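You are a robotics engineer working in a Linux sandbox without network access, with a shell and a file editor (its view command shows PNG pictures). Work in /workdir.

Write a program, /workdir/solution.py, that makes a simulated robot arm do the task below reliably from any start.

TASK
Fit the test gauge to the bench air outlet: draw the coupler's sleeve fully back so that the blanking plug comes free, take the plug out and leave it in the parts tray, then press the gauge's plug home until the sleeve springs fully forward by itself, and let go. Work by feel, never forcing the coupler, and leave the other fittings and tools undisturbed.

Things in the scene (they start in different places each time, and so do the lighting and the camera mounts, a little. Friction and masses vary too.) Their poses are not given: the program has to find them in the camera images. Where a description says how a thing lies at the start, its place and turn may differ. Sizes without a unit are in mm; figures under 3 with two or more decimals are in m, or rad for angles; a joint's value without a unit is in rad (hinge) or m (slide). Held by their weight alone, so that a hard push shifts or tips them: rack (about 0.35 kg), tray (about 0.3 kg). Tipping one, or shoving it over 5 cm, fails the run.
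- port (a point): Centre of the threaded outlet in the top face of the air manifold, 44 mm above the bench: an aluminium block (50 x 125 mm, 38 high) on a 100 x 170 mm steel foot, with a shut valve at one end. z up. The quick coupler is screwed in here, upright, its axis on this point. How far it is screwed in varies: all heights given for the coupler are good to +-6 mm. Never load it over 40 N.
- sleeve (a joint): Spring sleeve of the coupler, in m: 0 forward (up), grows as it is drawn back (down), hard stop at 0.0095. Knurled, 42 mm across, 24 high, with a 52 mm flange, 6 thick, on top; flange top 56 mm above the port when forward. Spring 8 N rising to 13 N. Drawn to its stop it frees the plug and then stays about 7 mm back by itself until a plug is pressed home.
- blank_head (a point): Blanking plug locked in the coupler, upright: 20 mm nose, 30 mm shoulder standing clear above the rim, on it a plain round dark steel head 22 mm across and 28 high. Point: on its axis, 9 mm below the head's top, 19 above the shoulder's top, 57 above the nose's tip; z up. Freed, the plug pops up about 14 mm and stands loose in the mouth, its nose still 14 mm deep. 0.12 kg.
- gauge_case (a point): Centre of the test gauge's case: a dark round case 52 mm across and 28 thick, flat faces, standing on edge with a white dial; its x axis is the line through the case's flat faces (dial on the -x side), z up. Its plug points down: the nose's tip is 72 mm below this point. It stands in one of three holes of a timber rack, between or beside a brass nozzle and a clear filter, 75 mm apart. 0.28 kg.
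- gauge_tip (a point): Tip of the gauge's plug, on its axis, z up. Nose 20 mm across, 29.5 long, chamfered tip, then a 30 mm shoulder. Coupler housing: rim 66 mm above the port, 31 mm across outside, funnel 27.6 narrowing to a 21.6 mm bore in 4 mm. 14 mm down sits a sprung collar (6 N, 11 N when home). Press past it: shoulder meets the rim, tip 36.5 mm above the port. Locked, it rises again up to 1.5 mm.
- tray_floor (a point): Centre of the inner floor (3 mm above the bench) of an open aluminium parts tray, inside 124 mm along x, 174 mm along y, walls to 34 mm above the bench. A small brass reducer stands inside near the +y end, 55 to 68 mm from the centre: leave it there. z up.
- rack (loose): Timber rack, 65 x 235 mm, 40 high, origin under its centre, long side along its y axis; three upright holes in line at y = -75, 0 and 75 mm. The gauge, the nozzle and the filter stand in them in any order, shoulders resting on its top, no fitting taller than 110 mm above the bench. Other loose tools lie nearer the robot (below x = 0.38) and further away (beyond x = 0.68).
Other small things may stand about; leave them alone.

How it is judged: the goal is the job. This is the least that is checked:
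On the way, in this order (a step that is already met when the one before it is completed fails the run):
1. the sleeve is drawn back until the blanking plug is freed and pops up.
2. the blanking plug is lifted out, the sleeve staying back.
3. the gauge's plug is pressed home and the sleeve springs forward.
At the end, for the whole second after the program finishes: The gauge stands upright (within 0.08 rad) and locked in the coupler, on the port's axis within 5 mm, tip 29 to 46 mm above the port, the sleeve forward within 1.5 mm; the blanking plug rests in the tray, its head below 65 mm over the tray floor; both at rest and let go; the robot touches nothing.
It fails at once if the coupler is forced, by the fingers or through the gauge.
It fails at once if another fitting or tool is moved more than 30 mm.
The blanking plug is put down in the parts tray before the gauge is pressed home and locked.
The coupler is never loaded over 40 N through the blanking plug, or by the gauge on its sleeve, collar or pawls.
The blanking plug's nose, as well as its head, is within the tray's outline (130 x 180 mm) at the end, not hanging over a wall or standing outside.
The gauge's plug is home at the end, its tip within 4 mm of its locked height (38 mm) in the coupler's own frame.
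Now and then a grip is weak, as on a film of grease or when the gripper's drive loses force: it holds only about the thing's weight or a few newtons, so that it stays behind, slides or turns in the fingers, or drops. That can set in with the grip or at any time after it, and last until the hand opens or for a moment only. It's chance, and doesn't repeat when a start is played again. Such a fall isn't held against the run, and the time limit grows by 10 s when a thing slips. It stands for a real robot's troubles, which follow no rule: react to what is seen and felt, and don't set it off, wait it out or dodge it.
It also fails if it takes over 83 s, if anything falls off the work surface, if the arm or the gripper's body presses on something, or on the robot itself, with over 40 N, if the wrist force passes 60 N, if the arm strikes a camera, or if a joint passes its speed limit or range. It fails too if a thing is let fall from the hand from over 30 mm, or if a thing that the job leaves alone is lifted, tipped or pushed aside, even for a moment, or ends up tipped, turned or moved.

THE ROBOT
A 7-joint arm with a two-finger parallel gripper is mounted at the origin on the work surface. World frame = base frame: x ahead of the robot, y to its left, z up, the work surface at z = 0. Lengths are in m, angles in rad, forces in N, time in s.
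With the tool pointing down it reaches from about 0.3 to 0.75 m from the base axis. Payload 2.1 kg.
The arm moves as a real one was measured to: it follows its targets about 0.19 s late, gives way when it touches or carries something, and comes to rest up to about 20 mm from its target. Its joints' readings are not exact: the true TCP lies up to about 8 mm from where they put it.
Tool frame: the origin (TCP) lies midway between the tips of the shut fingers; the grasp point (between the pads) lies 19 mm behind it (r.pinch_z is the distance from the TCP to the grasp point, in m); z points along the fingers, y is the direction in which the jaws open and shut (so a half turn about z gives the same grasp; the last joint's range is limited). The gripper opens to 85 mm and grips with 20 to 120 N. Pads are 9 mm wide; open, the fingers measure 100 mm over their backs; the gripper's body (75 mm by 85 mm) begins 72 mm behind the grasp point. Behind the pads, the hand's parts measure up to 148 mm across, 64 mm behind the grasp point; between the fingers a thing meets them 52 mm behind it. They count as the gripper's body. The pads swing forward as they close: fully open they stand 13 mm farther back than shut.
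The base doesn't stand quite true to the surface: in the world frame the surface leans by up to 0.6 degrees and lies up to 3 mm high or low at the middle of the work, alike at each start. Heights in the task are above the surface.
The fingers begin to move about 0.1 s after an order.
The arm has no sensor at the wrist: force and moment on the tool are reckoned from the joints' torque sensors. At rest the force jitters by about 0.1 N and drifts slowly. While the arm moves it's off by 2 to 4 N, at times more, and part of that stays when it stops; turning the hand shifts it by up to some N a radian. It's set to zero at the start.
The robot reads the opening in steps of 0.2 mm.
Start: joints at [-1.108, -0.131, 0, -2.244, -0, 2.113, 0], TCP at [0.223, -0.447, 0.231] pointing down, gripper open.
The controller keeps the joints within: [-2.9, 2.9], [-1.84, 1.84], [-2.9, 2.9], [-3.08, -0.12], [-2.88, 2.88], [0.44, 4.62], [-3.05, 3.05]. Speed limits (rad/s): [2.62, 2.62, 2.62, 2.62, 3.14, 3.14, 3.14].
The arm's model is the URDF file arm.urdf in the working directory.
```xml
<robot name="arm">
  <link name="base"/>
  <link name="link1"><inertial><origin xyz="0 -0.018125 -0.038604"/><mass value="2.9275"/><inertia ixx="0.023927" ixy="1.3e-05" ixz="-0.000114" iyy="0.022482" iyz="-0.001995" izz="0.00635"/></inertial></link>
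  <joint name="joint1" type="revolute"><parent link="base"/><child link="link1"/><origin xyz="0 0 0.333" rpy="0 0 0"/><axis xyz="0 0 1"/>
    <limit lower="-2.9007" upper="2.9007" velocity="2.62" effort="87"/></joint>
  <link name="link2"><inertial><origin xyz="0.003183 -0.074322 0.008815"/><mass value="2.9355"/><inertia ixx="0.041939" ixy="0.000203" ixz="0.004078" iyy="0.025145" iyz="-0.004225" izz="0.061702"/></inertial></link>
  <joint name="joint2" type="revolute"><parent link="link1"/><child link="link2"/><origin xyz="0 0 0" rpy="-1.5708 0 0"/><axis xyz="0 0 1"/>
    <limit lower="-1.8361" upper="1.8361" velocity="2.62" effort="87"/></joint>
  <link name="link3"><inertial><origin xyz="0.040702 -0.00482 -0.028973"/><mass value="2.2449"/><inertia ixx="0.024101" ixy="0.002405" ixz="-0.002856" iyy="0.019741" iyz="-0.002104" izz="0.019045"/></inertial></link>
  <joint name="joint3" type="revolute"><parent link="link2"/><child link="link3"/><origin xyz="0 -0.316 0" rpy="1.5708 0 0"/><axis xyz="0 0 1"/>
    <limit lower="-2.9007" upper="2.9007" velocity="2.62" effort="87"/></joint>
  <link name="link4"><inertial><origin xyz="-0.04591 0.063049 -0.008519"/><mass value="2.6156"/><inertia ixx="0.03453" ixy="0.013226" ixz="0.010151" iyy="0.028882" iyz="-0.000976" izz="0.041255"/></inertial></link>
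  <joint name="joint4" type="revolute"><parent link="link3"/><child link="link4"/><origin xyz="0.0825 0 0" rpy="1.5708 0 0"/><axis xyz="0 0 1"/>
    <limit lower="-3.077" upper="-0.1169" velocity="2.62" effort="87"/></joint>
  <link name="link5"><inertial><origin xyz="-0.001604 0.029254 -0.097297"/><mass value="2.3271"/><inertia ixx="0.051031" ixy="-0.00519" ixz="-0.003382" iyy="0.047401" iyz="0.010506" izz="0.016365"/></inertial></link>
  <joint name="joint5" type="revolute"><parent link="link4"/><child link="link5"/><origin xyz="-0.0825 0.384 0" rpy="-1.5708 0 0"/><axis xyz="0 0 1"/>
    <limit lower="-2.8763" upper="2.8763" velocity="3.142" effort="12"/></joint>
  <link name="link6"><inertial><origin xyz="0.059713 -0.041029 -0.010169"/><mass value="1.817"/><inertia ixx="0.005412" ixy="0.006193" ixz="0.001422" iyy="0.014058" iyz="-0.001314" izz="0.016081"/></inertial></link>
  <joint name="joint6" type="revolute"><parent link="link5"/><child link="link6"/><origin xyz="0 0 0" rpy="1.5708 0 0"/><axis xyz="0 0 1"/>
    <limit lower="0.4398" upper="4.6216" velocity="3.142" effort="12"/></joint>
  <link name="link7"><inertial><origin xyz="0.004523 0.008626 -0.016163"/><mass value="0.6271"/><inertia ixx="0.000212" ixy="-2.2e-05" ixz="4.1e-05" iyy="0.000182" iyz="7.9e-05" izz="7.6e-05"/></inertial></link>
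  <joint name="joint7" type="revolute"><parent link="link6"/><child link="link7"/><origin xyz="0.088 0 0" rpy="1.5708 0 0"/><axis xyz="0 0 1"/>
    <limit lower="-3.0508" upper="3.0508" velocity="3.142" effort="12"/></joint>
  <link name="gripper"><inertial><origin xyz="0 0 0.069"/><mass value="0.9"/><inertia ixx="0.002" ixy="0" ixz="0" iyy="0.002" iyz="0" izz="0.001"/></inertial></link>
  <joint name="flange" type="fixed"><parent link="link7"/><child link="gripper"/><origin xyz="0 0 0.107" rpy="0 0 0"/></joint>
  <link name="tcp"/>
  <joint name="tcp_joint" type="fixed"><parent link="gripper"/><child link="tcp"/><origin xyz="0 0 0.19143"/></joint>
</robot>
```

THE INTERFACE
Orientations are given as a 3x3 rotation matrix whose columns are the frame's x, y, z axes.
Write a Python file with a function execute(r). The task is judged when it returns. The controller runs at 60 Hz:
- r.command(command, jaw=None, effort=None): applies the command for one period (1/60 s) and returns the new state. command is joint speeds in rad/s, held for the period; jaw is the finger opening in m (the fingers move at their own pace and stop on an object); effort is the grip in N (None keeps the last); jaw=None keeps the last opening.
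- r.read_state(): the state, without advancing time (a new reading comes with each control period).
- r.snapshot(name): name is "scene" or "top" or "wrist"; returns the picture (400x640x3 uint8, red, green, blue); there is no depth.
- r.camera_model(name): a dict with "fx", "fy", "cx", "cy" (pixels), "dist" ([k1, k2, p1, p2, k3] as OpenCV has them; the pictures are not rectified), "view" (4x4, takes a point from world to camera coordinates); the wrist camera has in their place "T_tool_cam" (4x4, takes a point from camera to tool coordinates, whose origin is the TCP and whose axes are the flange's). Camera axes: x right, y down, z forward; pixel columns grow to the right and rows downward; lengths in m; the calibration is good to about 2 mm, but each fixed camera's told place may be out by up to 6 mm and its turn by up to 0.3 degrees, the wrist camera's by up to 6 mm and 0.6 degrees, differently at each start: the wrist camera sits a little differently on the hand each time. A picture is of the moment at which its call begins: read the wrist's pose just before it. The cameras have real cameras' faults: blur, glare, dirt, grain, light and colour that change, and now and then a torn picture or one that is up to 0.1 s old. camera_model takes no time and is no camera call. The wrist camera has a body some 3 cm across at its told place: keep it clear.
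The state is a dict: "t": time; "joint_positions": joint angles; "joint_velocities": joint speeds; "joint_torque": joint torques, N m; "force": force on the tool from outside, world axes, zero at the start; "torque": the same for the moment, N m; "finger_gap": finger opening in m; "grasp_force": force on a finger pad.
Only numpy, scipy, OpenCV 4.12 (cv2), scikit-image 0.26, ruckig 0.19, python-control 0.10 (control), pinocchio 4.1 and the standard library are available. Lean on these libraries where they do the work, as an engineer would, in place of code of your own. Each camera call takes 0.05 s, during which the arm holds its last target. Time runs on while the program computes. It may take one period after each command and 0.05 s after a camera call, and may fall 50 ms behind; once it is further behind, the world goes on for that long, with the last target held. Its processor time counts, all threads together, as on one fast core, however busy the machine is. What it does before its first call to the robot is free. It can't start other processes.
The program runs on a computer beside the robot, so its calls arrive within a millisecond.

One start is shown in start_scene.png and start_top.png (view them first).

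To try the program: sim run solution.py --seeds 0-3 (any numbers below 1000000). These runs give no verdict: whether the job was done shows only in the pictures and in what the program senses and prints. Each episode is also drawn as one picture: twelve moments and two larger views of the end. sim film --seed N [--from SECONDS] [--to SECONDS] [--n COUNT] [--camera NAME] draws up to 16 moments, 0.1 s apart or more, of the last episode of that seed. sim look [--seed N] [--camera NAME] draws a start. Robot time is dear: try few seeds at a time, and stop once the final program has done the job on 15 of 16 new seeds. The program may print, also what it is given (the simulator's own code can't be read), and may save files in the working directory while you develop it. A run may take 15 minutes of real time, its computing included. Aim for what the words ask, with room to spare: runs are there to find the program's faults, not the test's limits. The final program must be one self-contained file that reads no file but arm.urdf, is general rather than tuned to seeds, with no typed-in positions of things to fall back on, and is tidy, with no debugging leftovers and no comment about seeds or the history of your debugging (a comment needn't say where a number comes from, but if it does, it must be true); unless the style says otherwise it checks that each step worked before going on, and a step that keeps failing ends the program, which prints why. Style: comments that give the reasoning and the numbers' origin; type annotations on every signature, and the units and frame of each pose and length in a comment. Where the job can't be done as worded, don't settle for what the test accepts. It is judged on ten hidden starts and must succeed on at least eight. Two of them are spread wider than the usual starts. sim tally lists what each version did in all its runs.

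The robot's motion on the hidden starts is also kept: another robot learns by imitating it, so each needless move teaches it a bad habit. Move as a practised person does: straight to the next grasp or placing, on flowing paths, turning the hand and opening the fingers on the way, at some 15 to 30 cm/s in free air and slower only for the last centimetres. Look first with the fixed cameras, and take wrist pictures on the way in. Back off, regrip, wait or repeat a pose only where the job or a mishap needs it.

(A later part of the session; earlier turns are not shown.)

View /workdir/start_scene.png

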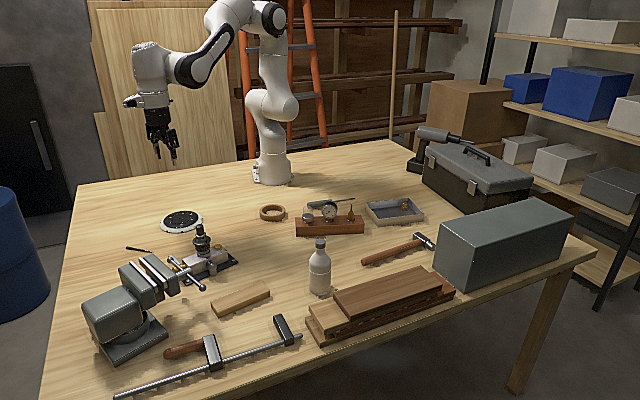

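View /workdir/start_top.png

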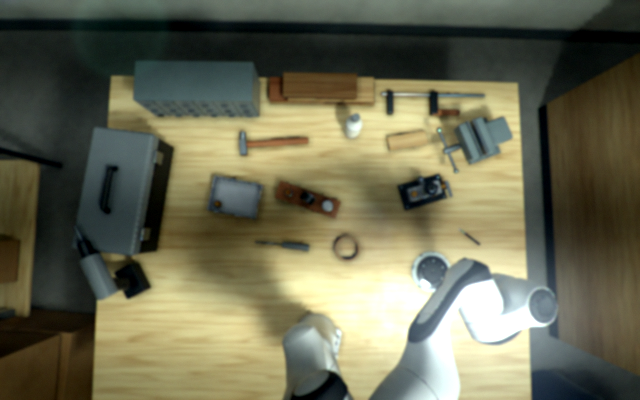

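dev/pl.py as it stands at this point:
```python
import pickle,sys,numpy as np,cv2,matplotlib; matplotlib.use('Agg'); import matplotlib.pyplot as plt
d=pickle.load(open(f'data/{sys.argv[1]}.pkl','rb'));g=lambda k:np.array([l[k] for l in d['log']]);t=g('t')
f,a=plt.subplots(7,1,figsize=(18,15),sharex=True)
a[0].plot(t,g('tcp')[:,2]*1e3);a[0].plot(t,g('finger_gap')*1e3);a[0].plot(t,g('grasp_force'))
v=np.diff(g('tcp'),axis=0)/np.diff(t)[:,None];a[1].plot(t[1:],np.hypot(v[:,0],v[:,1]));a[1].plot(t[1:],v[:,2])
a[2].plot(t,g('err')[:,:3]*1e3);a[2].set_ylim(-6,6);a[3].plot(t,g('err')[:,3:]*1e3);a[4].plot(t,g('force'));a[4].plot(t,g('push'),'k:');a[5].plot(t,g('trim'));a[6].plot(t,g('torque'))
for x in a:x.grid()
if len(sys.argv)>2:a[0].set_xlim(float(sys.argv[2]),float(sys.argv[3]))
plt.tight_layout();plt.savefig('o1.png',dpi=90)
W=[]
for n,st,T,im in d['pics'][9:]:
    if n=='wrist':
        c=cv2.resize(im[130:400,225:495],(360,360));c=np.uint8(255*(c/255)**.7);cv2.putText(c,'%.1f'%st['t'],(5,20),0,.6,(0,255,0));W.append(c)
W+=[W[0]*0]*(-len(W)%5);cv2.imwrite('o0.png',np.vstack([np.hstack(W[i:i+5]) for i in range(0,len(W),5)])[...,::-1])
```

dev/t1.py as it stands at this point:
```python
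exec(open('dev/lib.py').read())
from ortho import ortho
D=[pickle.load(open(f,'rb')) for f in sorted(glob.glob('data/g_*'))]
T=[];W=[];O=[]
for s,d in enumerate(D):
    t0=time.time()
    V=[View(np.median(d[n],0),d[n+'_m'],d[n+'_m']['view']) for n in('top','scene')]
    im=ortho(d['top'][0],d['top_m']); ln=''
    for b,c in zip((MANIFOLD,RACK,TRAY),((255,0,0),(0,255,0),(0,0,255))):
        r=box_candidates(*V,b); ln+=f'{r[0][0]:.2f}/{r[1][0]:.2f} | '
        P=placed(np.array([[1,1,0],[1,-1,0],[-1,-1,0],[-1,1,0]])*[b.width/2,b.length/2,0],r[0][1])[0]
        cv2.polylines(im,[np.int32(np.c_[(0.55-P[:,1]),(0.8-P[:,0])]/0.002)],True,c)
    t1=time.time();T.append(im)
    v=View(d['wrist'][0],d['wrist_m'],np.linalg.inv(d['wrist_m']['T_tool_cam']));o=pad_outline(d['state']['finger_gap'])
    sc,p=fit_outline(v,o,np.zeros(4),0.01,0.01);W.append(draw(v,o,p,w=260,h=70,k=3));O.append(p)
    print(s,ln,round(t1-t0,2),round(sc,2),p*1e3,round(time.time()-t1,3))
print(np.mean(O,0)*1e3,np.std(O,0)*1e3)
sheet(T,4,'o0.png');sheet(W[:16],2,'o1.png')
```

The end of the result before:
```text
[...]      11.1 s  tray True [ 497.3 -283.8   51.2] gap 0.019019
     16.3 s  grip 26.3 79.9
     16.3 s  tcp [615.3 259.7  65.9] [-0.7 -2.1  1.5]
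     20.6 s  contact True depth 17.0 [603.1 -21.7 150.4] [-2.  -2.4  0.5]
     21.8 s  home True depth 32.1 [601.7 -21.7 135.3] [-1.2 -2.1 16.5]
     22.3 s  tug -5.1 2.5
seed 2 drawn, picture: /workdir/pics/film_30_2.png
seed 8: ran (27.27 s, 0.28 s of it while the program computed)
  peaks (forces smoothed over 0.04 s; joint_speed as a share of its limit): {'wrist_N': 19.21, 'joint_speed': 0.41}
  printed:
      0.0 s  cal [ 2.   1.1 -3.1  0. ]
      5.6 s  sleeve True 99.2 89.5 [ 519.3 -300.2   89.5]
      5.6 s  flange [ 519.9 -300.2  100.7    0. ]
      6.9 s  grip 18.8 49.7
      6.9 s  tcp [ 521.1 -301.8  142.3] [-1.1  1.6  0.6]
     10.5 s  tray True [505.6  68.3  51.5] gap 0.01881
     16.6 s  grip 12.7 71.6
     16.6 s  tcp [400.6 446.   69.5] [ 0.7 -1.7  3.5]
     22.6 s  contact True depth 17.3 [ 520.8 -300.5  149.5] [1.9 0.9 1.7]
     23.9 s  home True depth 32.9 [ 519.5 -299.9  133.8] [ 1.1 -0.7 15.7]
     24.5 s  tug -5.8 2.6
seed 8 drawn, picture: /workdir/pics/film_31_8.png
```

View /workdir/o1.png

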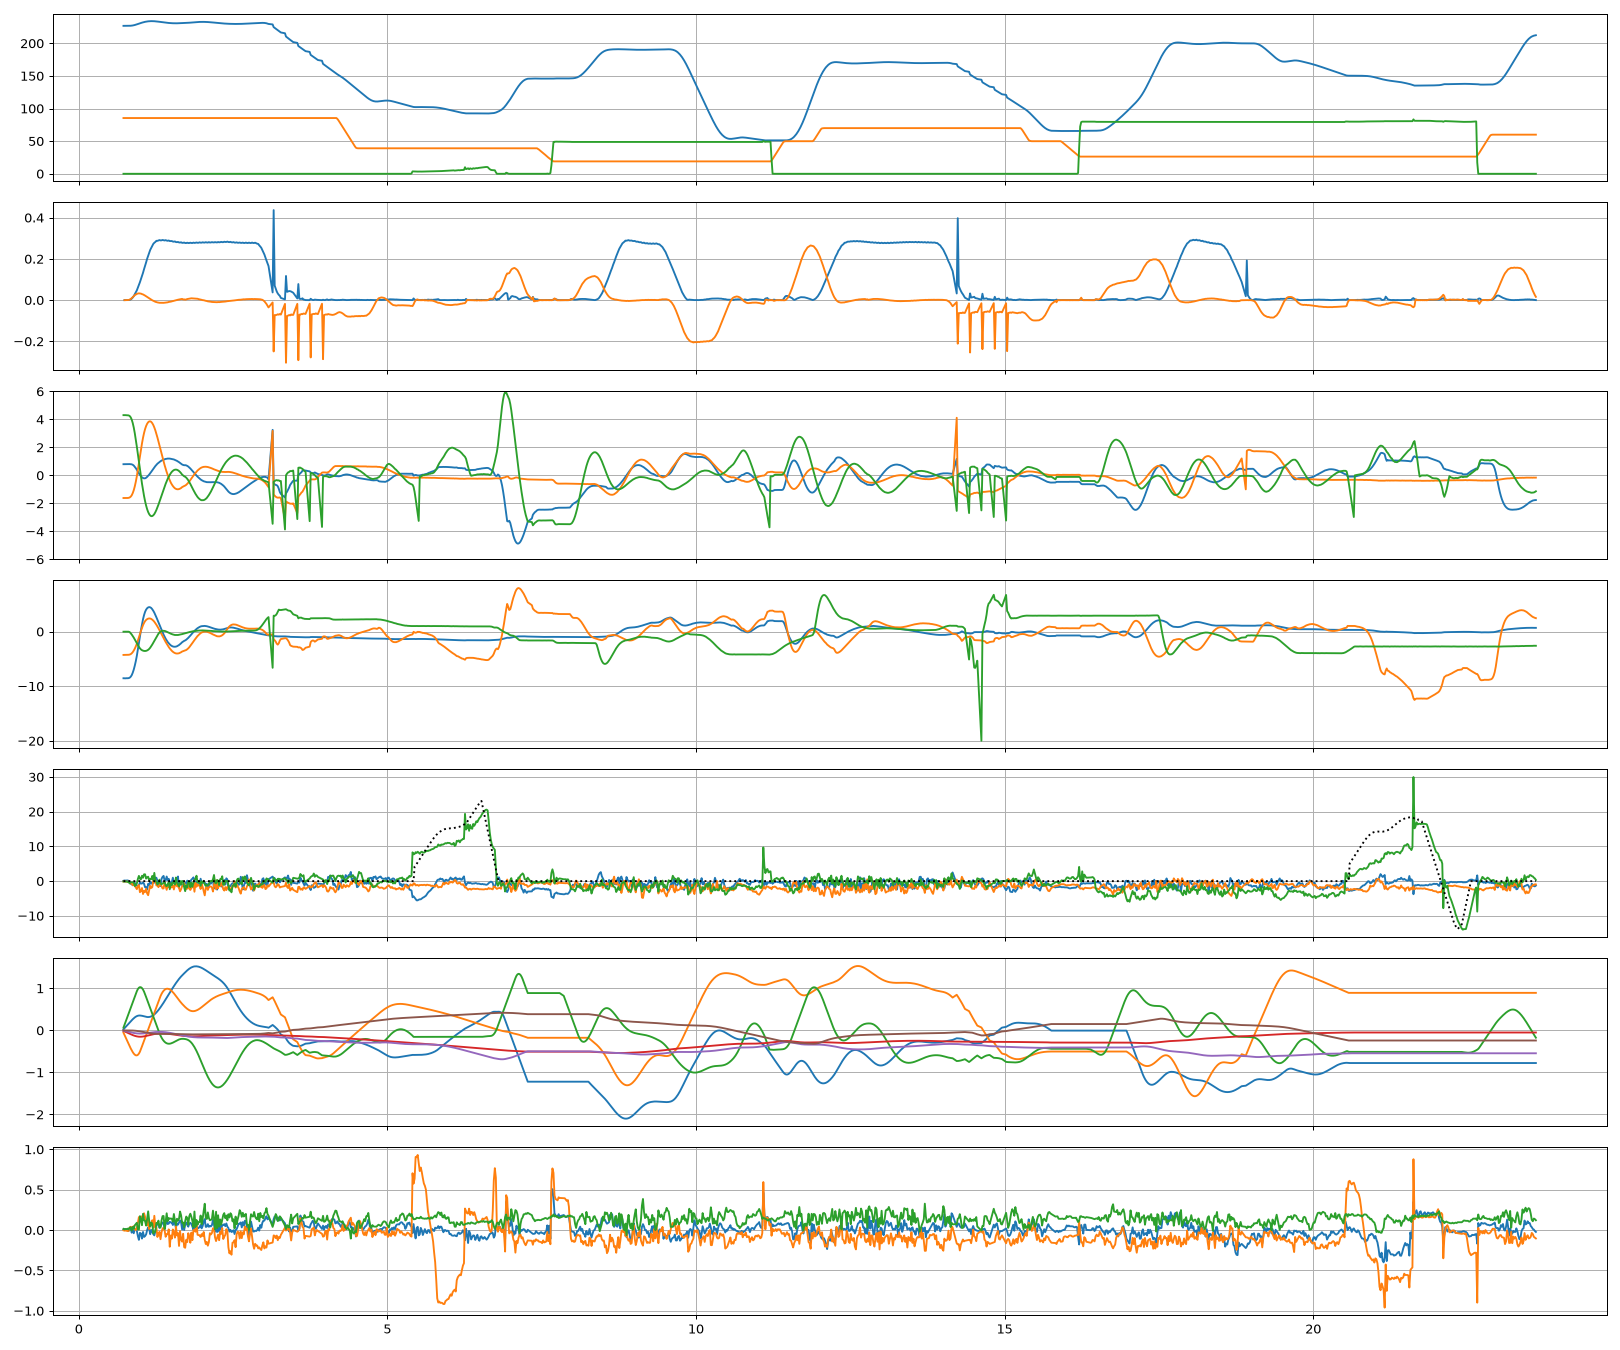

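```bash
cd /workdir; grep -h "coupler 0\|gauge 0" data/a_{0,1,2,8}.txt; python dev/pl.py a_8
```

View /workdir/o0.png

View /workdir/pics/film_29_1.png

```text
      3.2 s  coupler 0.23 [655. -10. 100.   0.] tcp [649.4  -6.3 228.6]
      3.4 s  coupler 0.22 [655.7  -9.4 100.    0. ] tcp [657.8   0.6 215.2]
      3.6 s  coupler 0.23 [655.6  -8.8 100.    0. ] tcp [655.8  -7.  200.7]
      3.8 s  coupler 0.20 [655.6  -7.9 100.    0. ] tcp [655.1  -8.5 186.8]
      4.0 s  coupler 0.16 [655.4  -6.5 100.    0. ] tcp [655.5  -8.5 173.3]
     14.2 s  gauge 0.31 [ 562.5 -364.4   86.   107.5] tcp [ 570.4 -351.   168. ]
     14.3 s  gauge 0.33 [ 562.7 -364.6   86.   107.5] tcp [ 571.9 -361.6  156.3]
     14.6 s  gauge 0.32 [ 562.7 -364.1   86.   102.5] tcp [ 567.6 -361.2  144.3]
     14.8 s  gauge 0.33 [ 562.7 -363.9   86.   102.5] tcp [ 563.5 -363.   132.7]
     14.9 s  gauge 0.34 [ 562.8 -363.4   86.    95. ] tcp [ 562.2 -364.   120.8]
      2.2 s  coupler 0.28 [ 544.6 -436.6  100.     0. ] tcp [ 538.4 -416.7  227.9]
      2.4 s  coupler 0.26 [ 544.9 -436.6  100.     0. ] tcp [ 549.7 -416.6  214.2]
      2.6 s  coupler 0.29 [ 544.6 -436.1  100.     0. ] tcp [ 546.9 -425.8  198.9]
      2.8 s  coupler 0.31 [ 544.9 -436.1  100.     0. ] tcp [ 546.  -436.7  186.4]
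      3.0 s  coupler 0.30 [ 544.4 -434.9  100.     0. ] tcp [ 544.4 -436.2  172.4]
     15.0 s  gauge 0.31 [448.9 -75.3  86.  574.3] tcp [449.3 -51.8 168.5]
     15.2 s  gauge 0.33 [448.8 -75.3  86.  581.8] tcp [448.1 -62.4 156.8]
     15.4 s  gauge 0.33 [449.  -75.   86.  586.8] tcp [448.4 -63.  144.5]
     15.6 s  gauge 0.36 [448.8 -74.6  86.  586.8] tcp [448.7 -66.7 132.5]
     15.8 s  gauge 0.37 [448.5 -74.5  86.  581.8] tcp [448.8 -72.6 120.6]
      3.1 s  coupler 0.20 [602.8 -25.  100.    0. ] tcp [597.4 -23.  229. ]
      3.3 s  coupler 0.20 [602.9 -24.2 100.    0. ] tcp [605.2 -15.1 215.5]
      3.5 s  coupler 0.21 [602.9 -23.6 100.    0. ] tcp [603.5 -22.1 200.7]
      3.7 s  coupler 0.21 [602.8 -23.1 100.    0. ] tcp [602.6 -23.3 186.9]
      3.9 s  coupler 0.20 [602.6 -22.5 100.    0. ] tcp [602.7 -23.4 173.3]
     14.2 s  gauge 0.33 [ 614.8  258.1   84.2 -611.1] tcp [615.1 251.3 168.2]
     14.4 s  gauge 0.32 [ 615.2  258.8   84.2 -603.6] tcp [617.7 262.1 156.4]
     14.6 s  gauge 0.34 [ 614.8  259.1   84.2 -603.6] tcp [616.  260.9 144.2]
     14.8 s  gauge 0.35 [ 614.9  259.4   84.2 -598.6] tcp [614.7 260.4 132.7]
     15.0 s  gauge 0.37 [ 614.7  259.7   84.2 -598.6] tcp [614.3 260.  120.9]
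      2.2 s  coupler 0.29 [ 519.2 -301.   100.     0. ] tcp [ 515.5 -300.3  227.5]
      2.4 s  coupler 0.27 [ 520.4 -301.6  100.     0. ] tcp [ 525.5 -295.8  214.2]
      2.6 s  coupler 0.29 [ 519.9 -300.3  100.     0. ] tcp [ 520.3 -299.6  199.9]
      2.8 s  coupler 0.30 [ 520.  -300.3  100.     0. ] tcp [ 520.7 -300.2  185.7]
     13.0 s  gauge 0.08 [403.2 442.6  85.4 732. ] tcp [405.3 430.  168.3]
     13.2 s  gauge 0.10 [402.6 444.2  85.4 757. ] tcp [402.5 439.2 156.8]
     13.4 s  gauge 0.09 [401.6 444.5  85.4 707. ] tcp [402.3 439.3 144.4]
     13.6 s  gauge 0.08 [399.6 446.2  85.4 919.5] tcp [402.4 440.2 132.8]
     13.8 s  gauge 0.09 [400.6 446.4  85.4 869.5] tcp [402.1 441.5 120.9]
```

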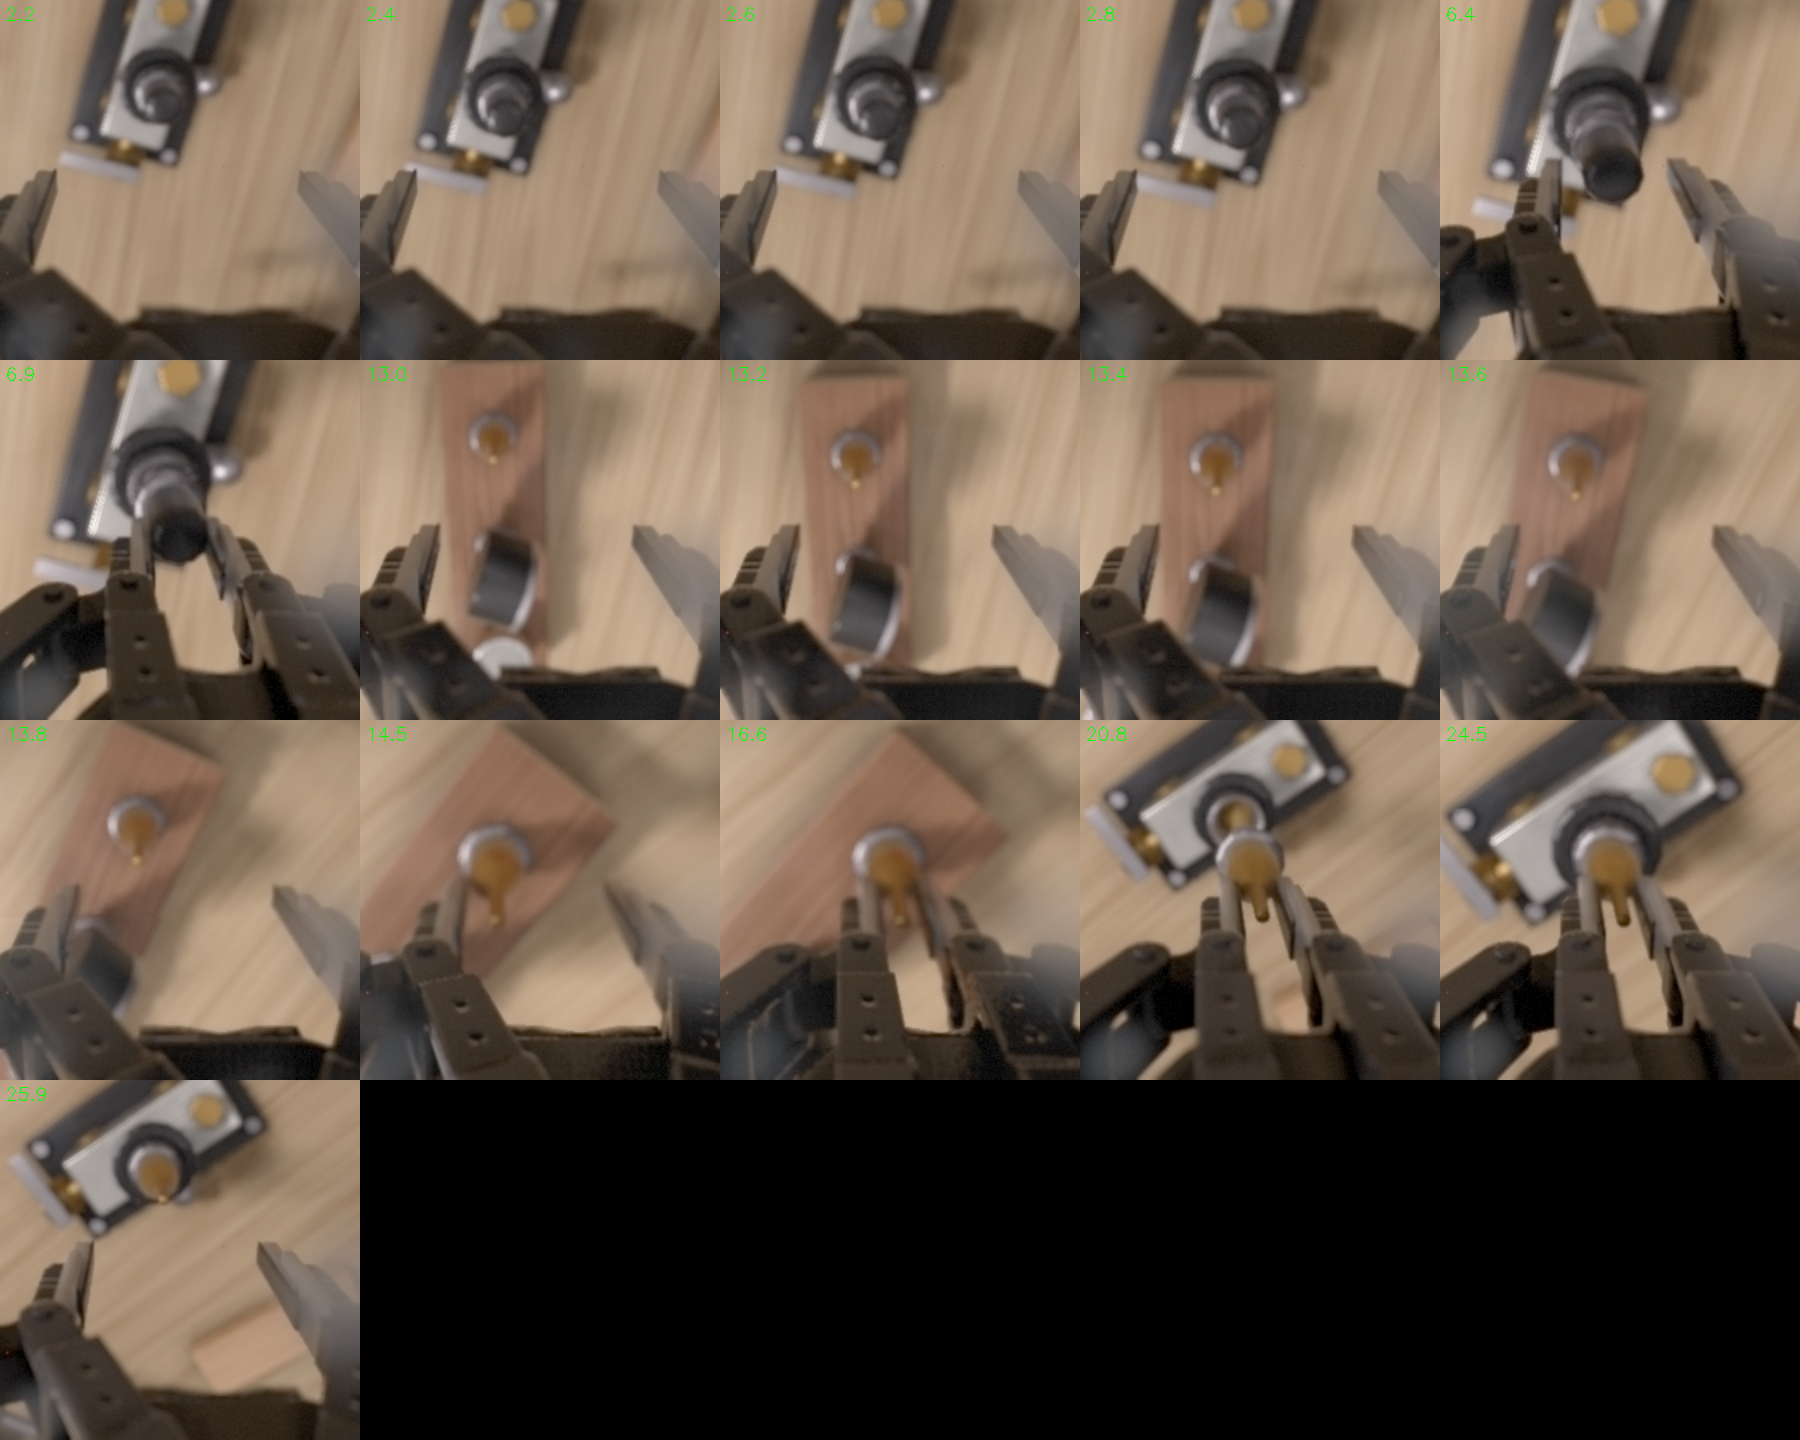

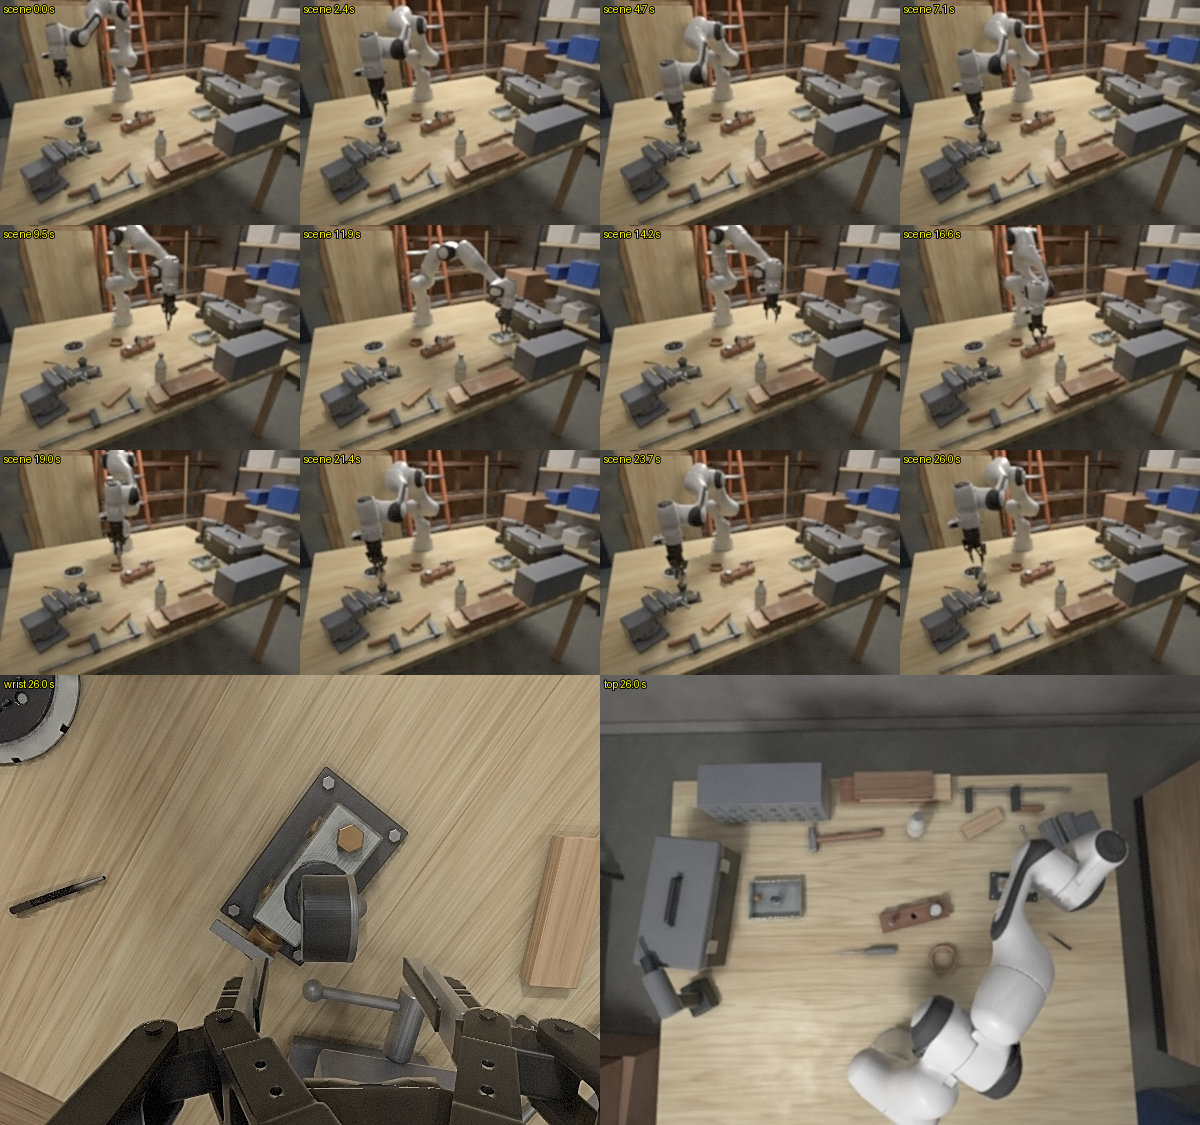

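```bash
cd /workdir; python dev/pl.py a_1 6 14; cat > dev/t3.py <<'E'
exec(open('dev/lib.py').read())
import re
W=[]
def load(n):
    d=pickle.load(open(f'data/{n}.pkl','rb'));tx=open(f'data/{n}.txt').read()
    num=lambda k:np.array(re.search(k+r' \[(.*?)\]',tx).group(1).split(),float)/1e3
    m=d['m']['wrist'];Tc=m['T_tool_cam'].copy();Tc[:3,3]-=num('cal')[:3]
    return d,m,Tc,num('flange'),[p for p in d['pics'][9:] if p[0]=='wrist']
if __name__=='__main__':
  for n in ('a_0','a_1','a_2','a_3','a_8'):
    d,m,Tc,fl,P=load(n)
    P1=[p for p in P if p[1]['finger_gap']>.08]
    for _,st,T,im in (P1[1],P1[-1]):
        v=View(im,m,np.linalg.inv(T@Tc));o=coupler_outline(np.arctan2(*(v.eye-fl[:3])[1::-1]));W.append(draw(v,o,fl,w=90,h=90,k=4))
    for _,st,T,im in P[len(P1):len(P1)+2]:
        v=View(im,m,np.linalg.inv(T@Tc));A=np.linspace(0,6.28,30);o=np.vstack([arc(.011,.062,A,1),arc(.026,-.007,A,1),arc(.015,.034,A[:15],1)]);W.append(draw(v,o,fl,w=120,h=120,k=3))
    _,st,T,im=P[-3];v=View(im,m,np.linalg.inv(Tc@np.eye(4)));v=View(im,m,np.linalg.inv(np.diag([1,-1,-1,1.])@Tc));g=np.array([0,0,.0187,-np.pi/2]);W.append(draw(v,case_outline(pin.rpy.rpyToMatrix(0,0,-g[3])@(v.eye-g[:3])),g,w=120,h=120,k=3))
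  sheet(W,5,'o0.png')
E
python dev/t3.py
```

View /workdir/o0.png

View /workdir/o1.png

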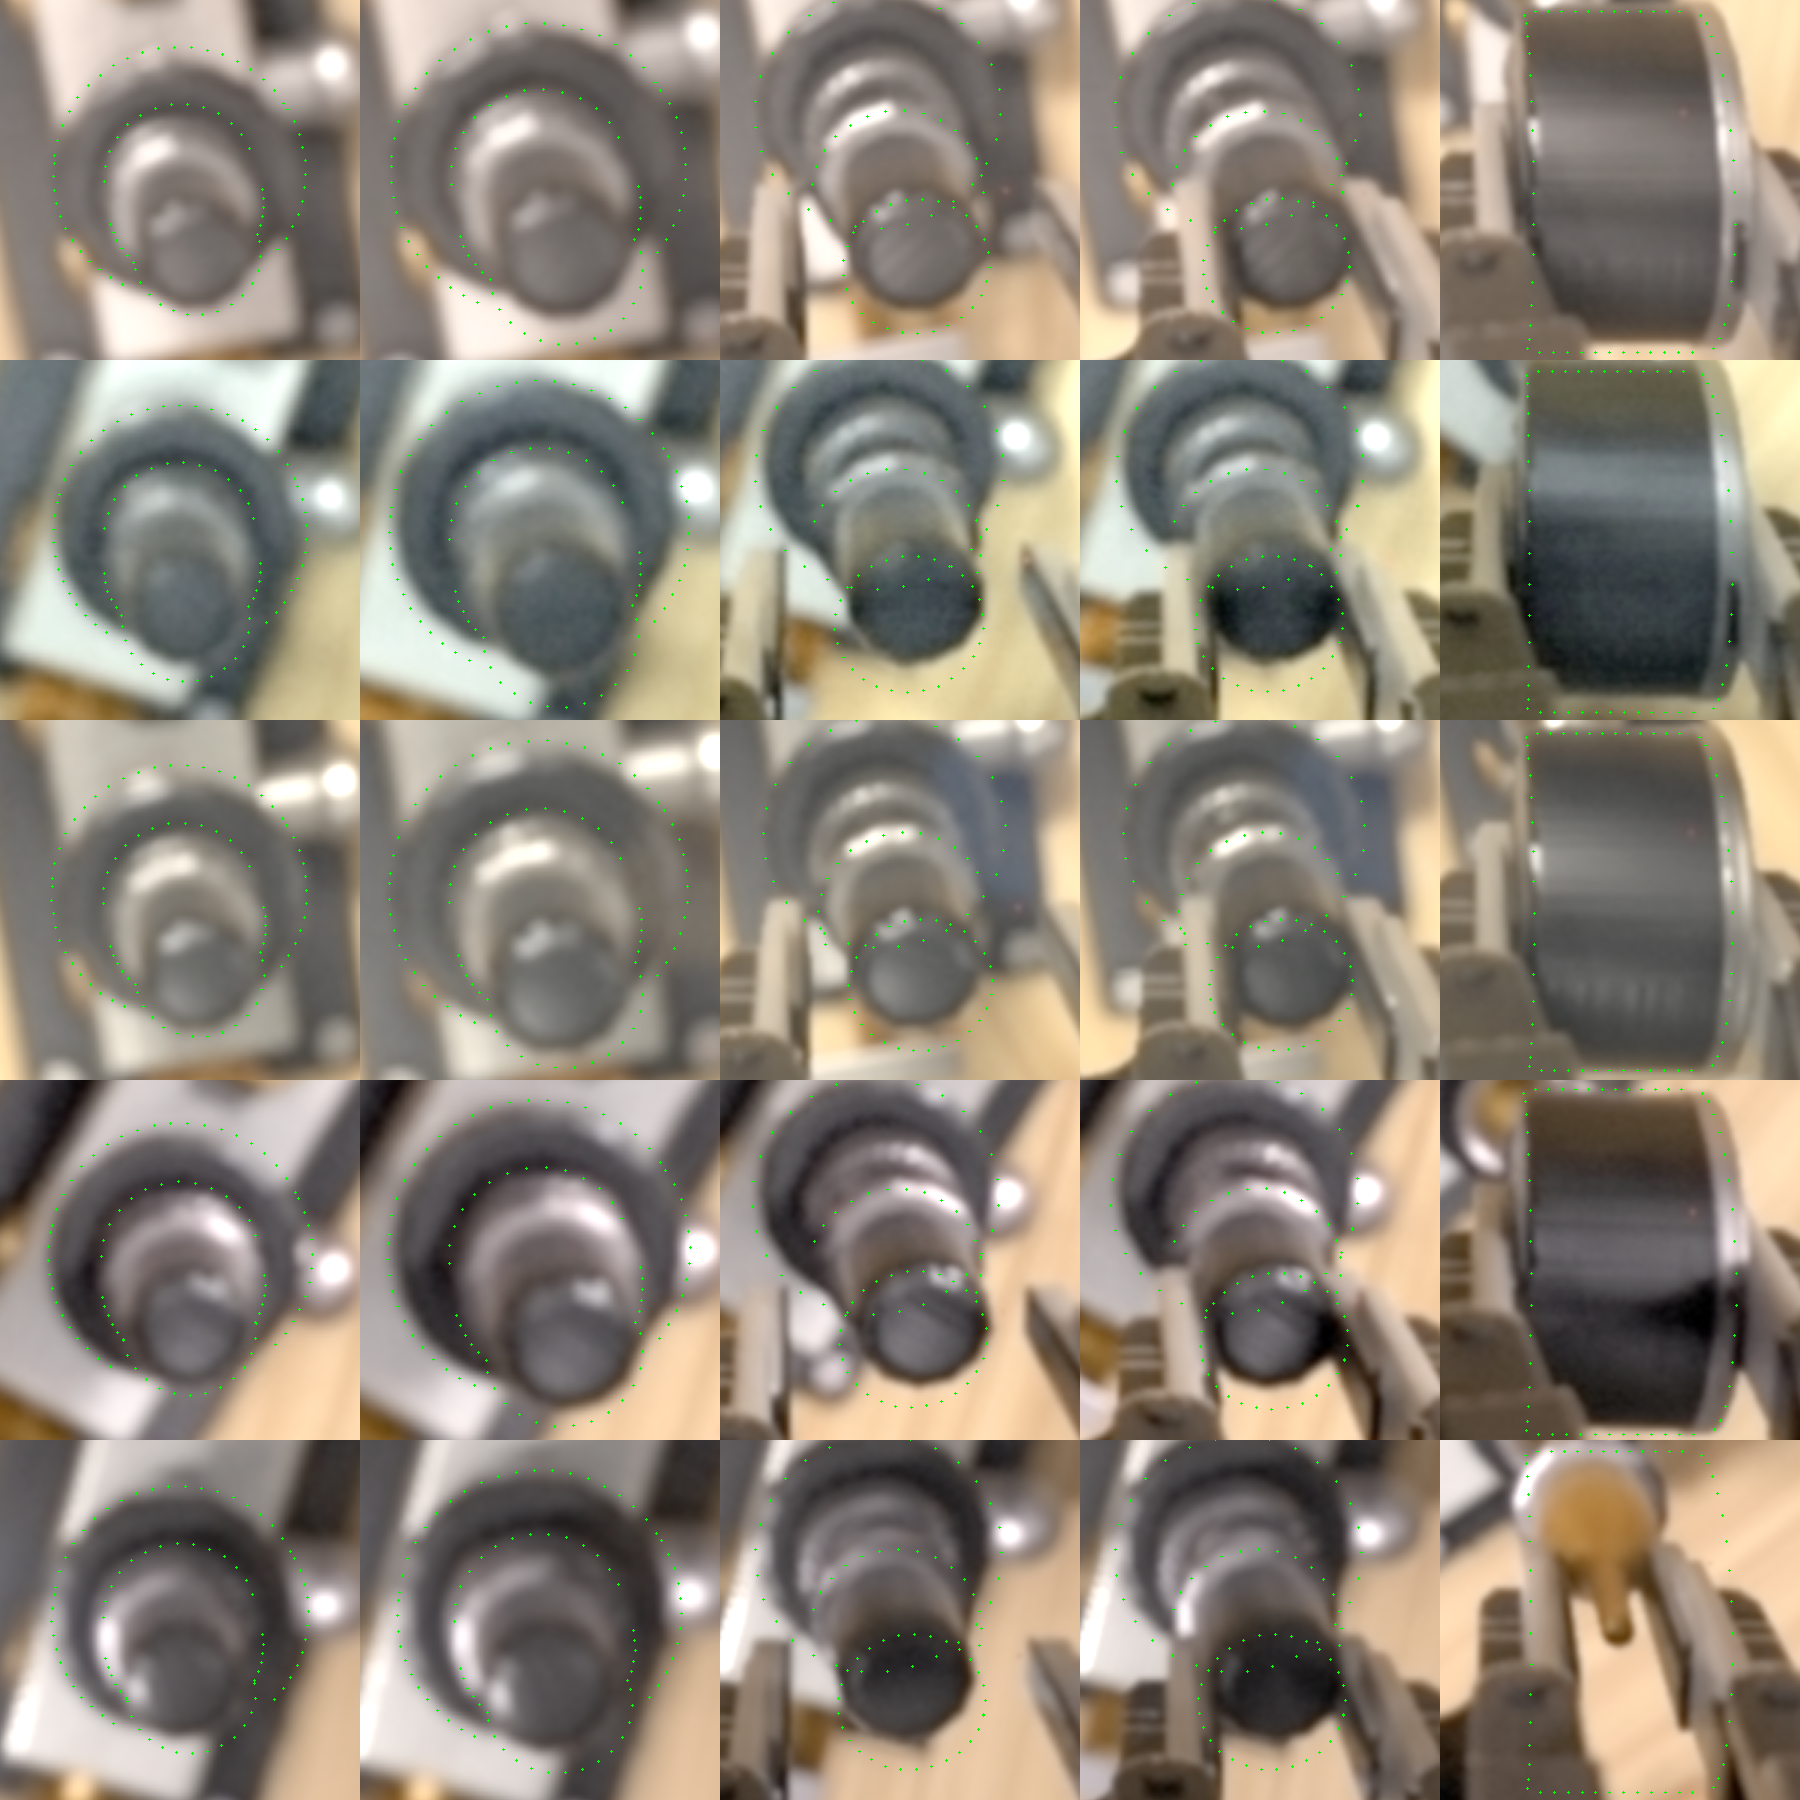

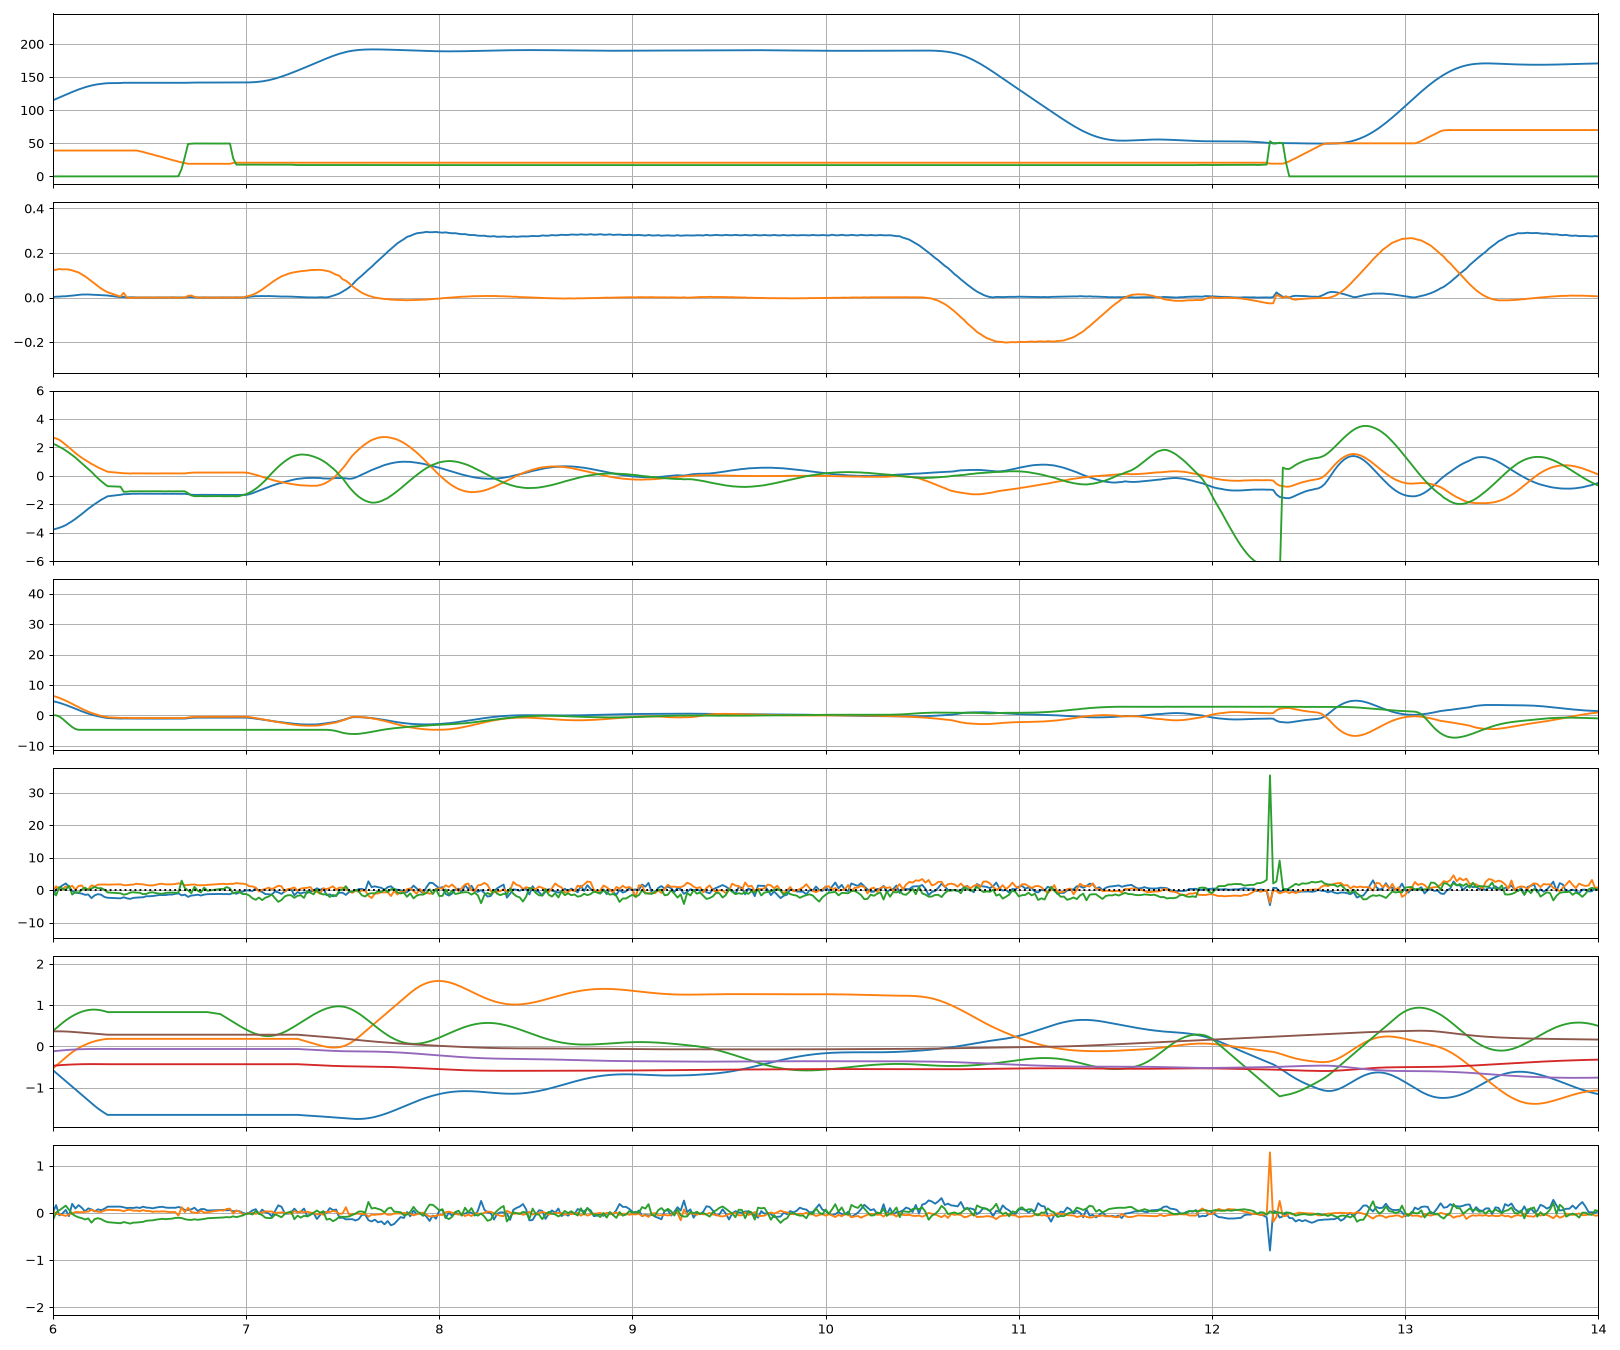

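```bash
cd /workdir; cat > dev/exp2_tail.py <<'E'

def _run(self):
    arm=self.arm
    top,scene=self.fixed_view("top"),self.fixed_view("scene")
    self.calibrate(); fl=survey(top,scene).flange
    for dx,dy,z,yaw in ((0,0,.21,-1.57),(0,-.09,.19,-1.57),(0,0,.185,-1.57),(0,0,.185,0),(0,0,.185,1.57),(0,.09,.19,1.57)):
        arm.go_level(fl[:2]+[dx,dy],yaw);arm.go_height(z);arm.run(lambda:arm.level.done and arm.height.done,6);arm.wait(.25);self.wrist_view()
Job.run=_run
E
cat parts/*.py dev/tail.py dev/exp2_tail.py > devrun.py; for s in 2 0; do sim run devrun.py --seeds $s | tee data/e2_$s.txt; mv data/new_*.pkl data/e2_$s.pkl; done
cat > dev/t4.py <<'E'
exec(open('dev/lib.py').read())
import re
from scipy.optimize import least_squares
for n,fl,bz,yaw in (('e2_2',[.603,-.022,.1037,0],.003,-.35),('e2_0',[.6557,-.008,.0984,0],.003,.17)):
    d=pickle.load(open(f'data/{n}.pkl','rb'));cal=np.array(re.search(r'cal \[(.*?)\]',open(f'data/{n}.txt').read()).group(1).split(),float)/1e3
    m=d['m']['wrist'];Tc=m['T_tool_cam'].copy();Tc[:3,3]-=cal[:3];fl=np.array(fl);print(n,cal*1e3)
    obs=[];W=[]
    for _,st,T,im in d['pics'][9:]:
        v=View(im,m,np.linalg.inv(T@Tc));o=coupler_outline(np.arctan2(*(v.eye-fl[:3])[1::-1]));sc,p=fit_outline(v,o,fl,.01,0,False)
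        of=np.vstack([e for q in(-1,1) for e in (line([q*.05,-.07,0],[q*.05,.075,0],[q,0,0],20),line([-.04,q*.085,0],[.04,q*.085,0],[0,q,0],10))])
        f=fit_outline(v,of,np.array([fl[0],fl[1],.006+bz,yaw]),.01,.05,False)[1];f2=fit_outline(v,of,f,.0025,.01)[1]
        print('%.2f'%sc,p[:2]*1e3,'foot',f*1e3,f2*1e3,'eye',v.eye*1e3)
E
python dev/t4.py
```

```text
seed 2: ran (12.81 s, 0.34 s of it while the program computed)
  peaks (forces smoothed over 0.04 s; joint_speed as a share of its limit): {'wrist_N': 1.46, 'joint_speed': 0.42}
  printed:
      0.0 s  cal [ 4.6 -1.9 -1.7  7.5]
seed 2 drawn, picture: /workdir/pics/film_32_2.png
1 run
seed 0: ran (12.73 s, 0.12 s of it while the program computed)
  peaks (forces smoothed over 0.04 s; joint_speed as a share of its limit): {'wrist_N': 1.51, 'joint_speed': 0.42}
  printed:
      0.0 s  cal [  3.6  -2.6  -3.5 -12.5]
seed 0 drawn, picture: /workdir/pics/film_33_0.png
1 run
e2_2 [ 4.6 -1.9 -1.7  7.5]
0.27 [603.25 -24.6 ] foot [ 602.15  -24.1     9.   -355.  ] [ 602.86  -24.95    2.7  -347.5 ] eye [583.96  61.17 379.46]
0.16 [602.1  -22.65] foot [ 601.1   -22.35    9.   -350.  ] [ 601.32  -24.01    0.   -350.  ] eye [582.86 -31.62 359.58]
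0.27 [602.75 -23.  ] foot [ 602.15  -23.5     9.   -355.  ] [ 602.69  -24.21    3.45 -355.  ] eye [583.89  61.06 354.72]
0.23 [601.6  -20.75] foot [ 603.4  -17.6    9.  -350. ] [ 603.59  -19.61   -1.2  -355.  ] eye [529.11 -37.49 354.71]
0.19 [601.25 -22.  ] foot [ 604.65  -15.5     9.   -350.  ] [ 603.56  -15.37    3.45 -350.  ] eye [625.9  -91.99 354.91]
0.18 [599.5  -23.25] foot [ 602.15  -23.85    9.   -342.5 ] [ 601.99  -23.63    6.3  -350.  ] eye [622.54  -0.06 362.82]
e2_0 [  3.6  -2.6  -3.5 -12.5]
0.23 [655.7  -9.5] foot [653.35 -11.4    9.   190.  ] [653.42 -12.22   4.5  190.  ] eye [635.51  75.85 377.22]
0.22 [653.6 -10. ] foot [651.45 -11.9    9.   195.  ] [651.52 -11.92   2.55 195.  ] eye [634.07 -16.41 357.45]
0.22 [655.8   -8.15] foot [653.95 -10.85   9.   195.  ] [653.86 -11.61   6.   195.  ] eye [635.22  75.84 352.06]
0.30 [655.85  -9.9 ] foot [656.6  -12.75   9.   195.  ] [656.92 -12.71   7.5  195.  ] eye [582.09 -21.95 353.19]
0.20 [656.95  -9.1 ] foot [657.3   -9.25   9.   207.5 ] [656.65  -7.88   4.95 202.5 ] eye [678.68 -74.74 353.19]
0.25 [658.35  -8.75] foot [659.95 -10.25   9.   182.5 ] [659.97 -10.36   9.45 182.5 ] eye [675.07  17.09 360.05]
```

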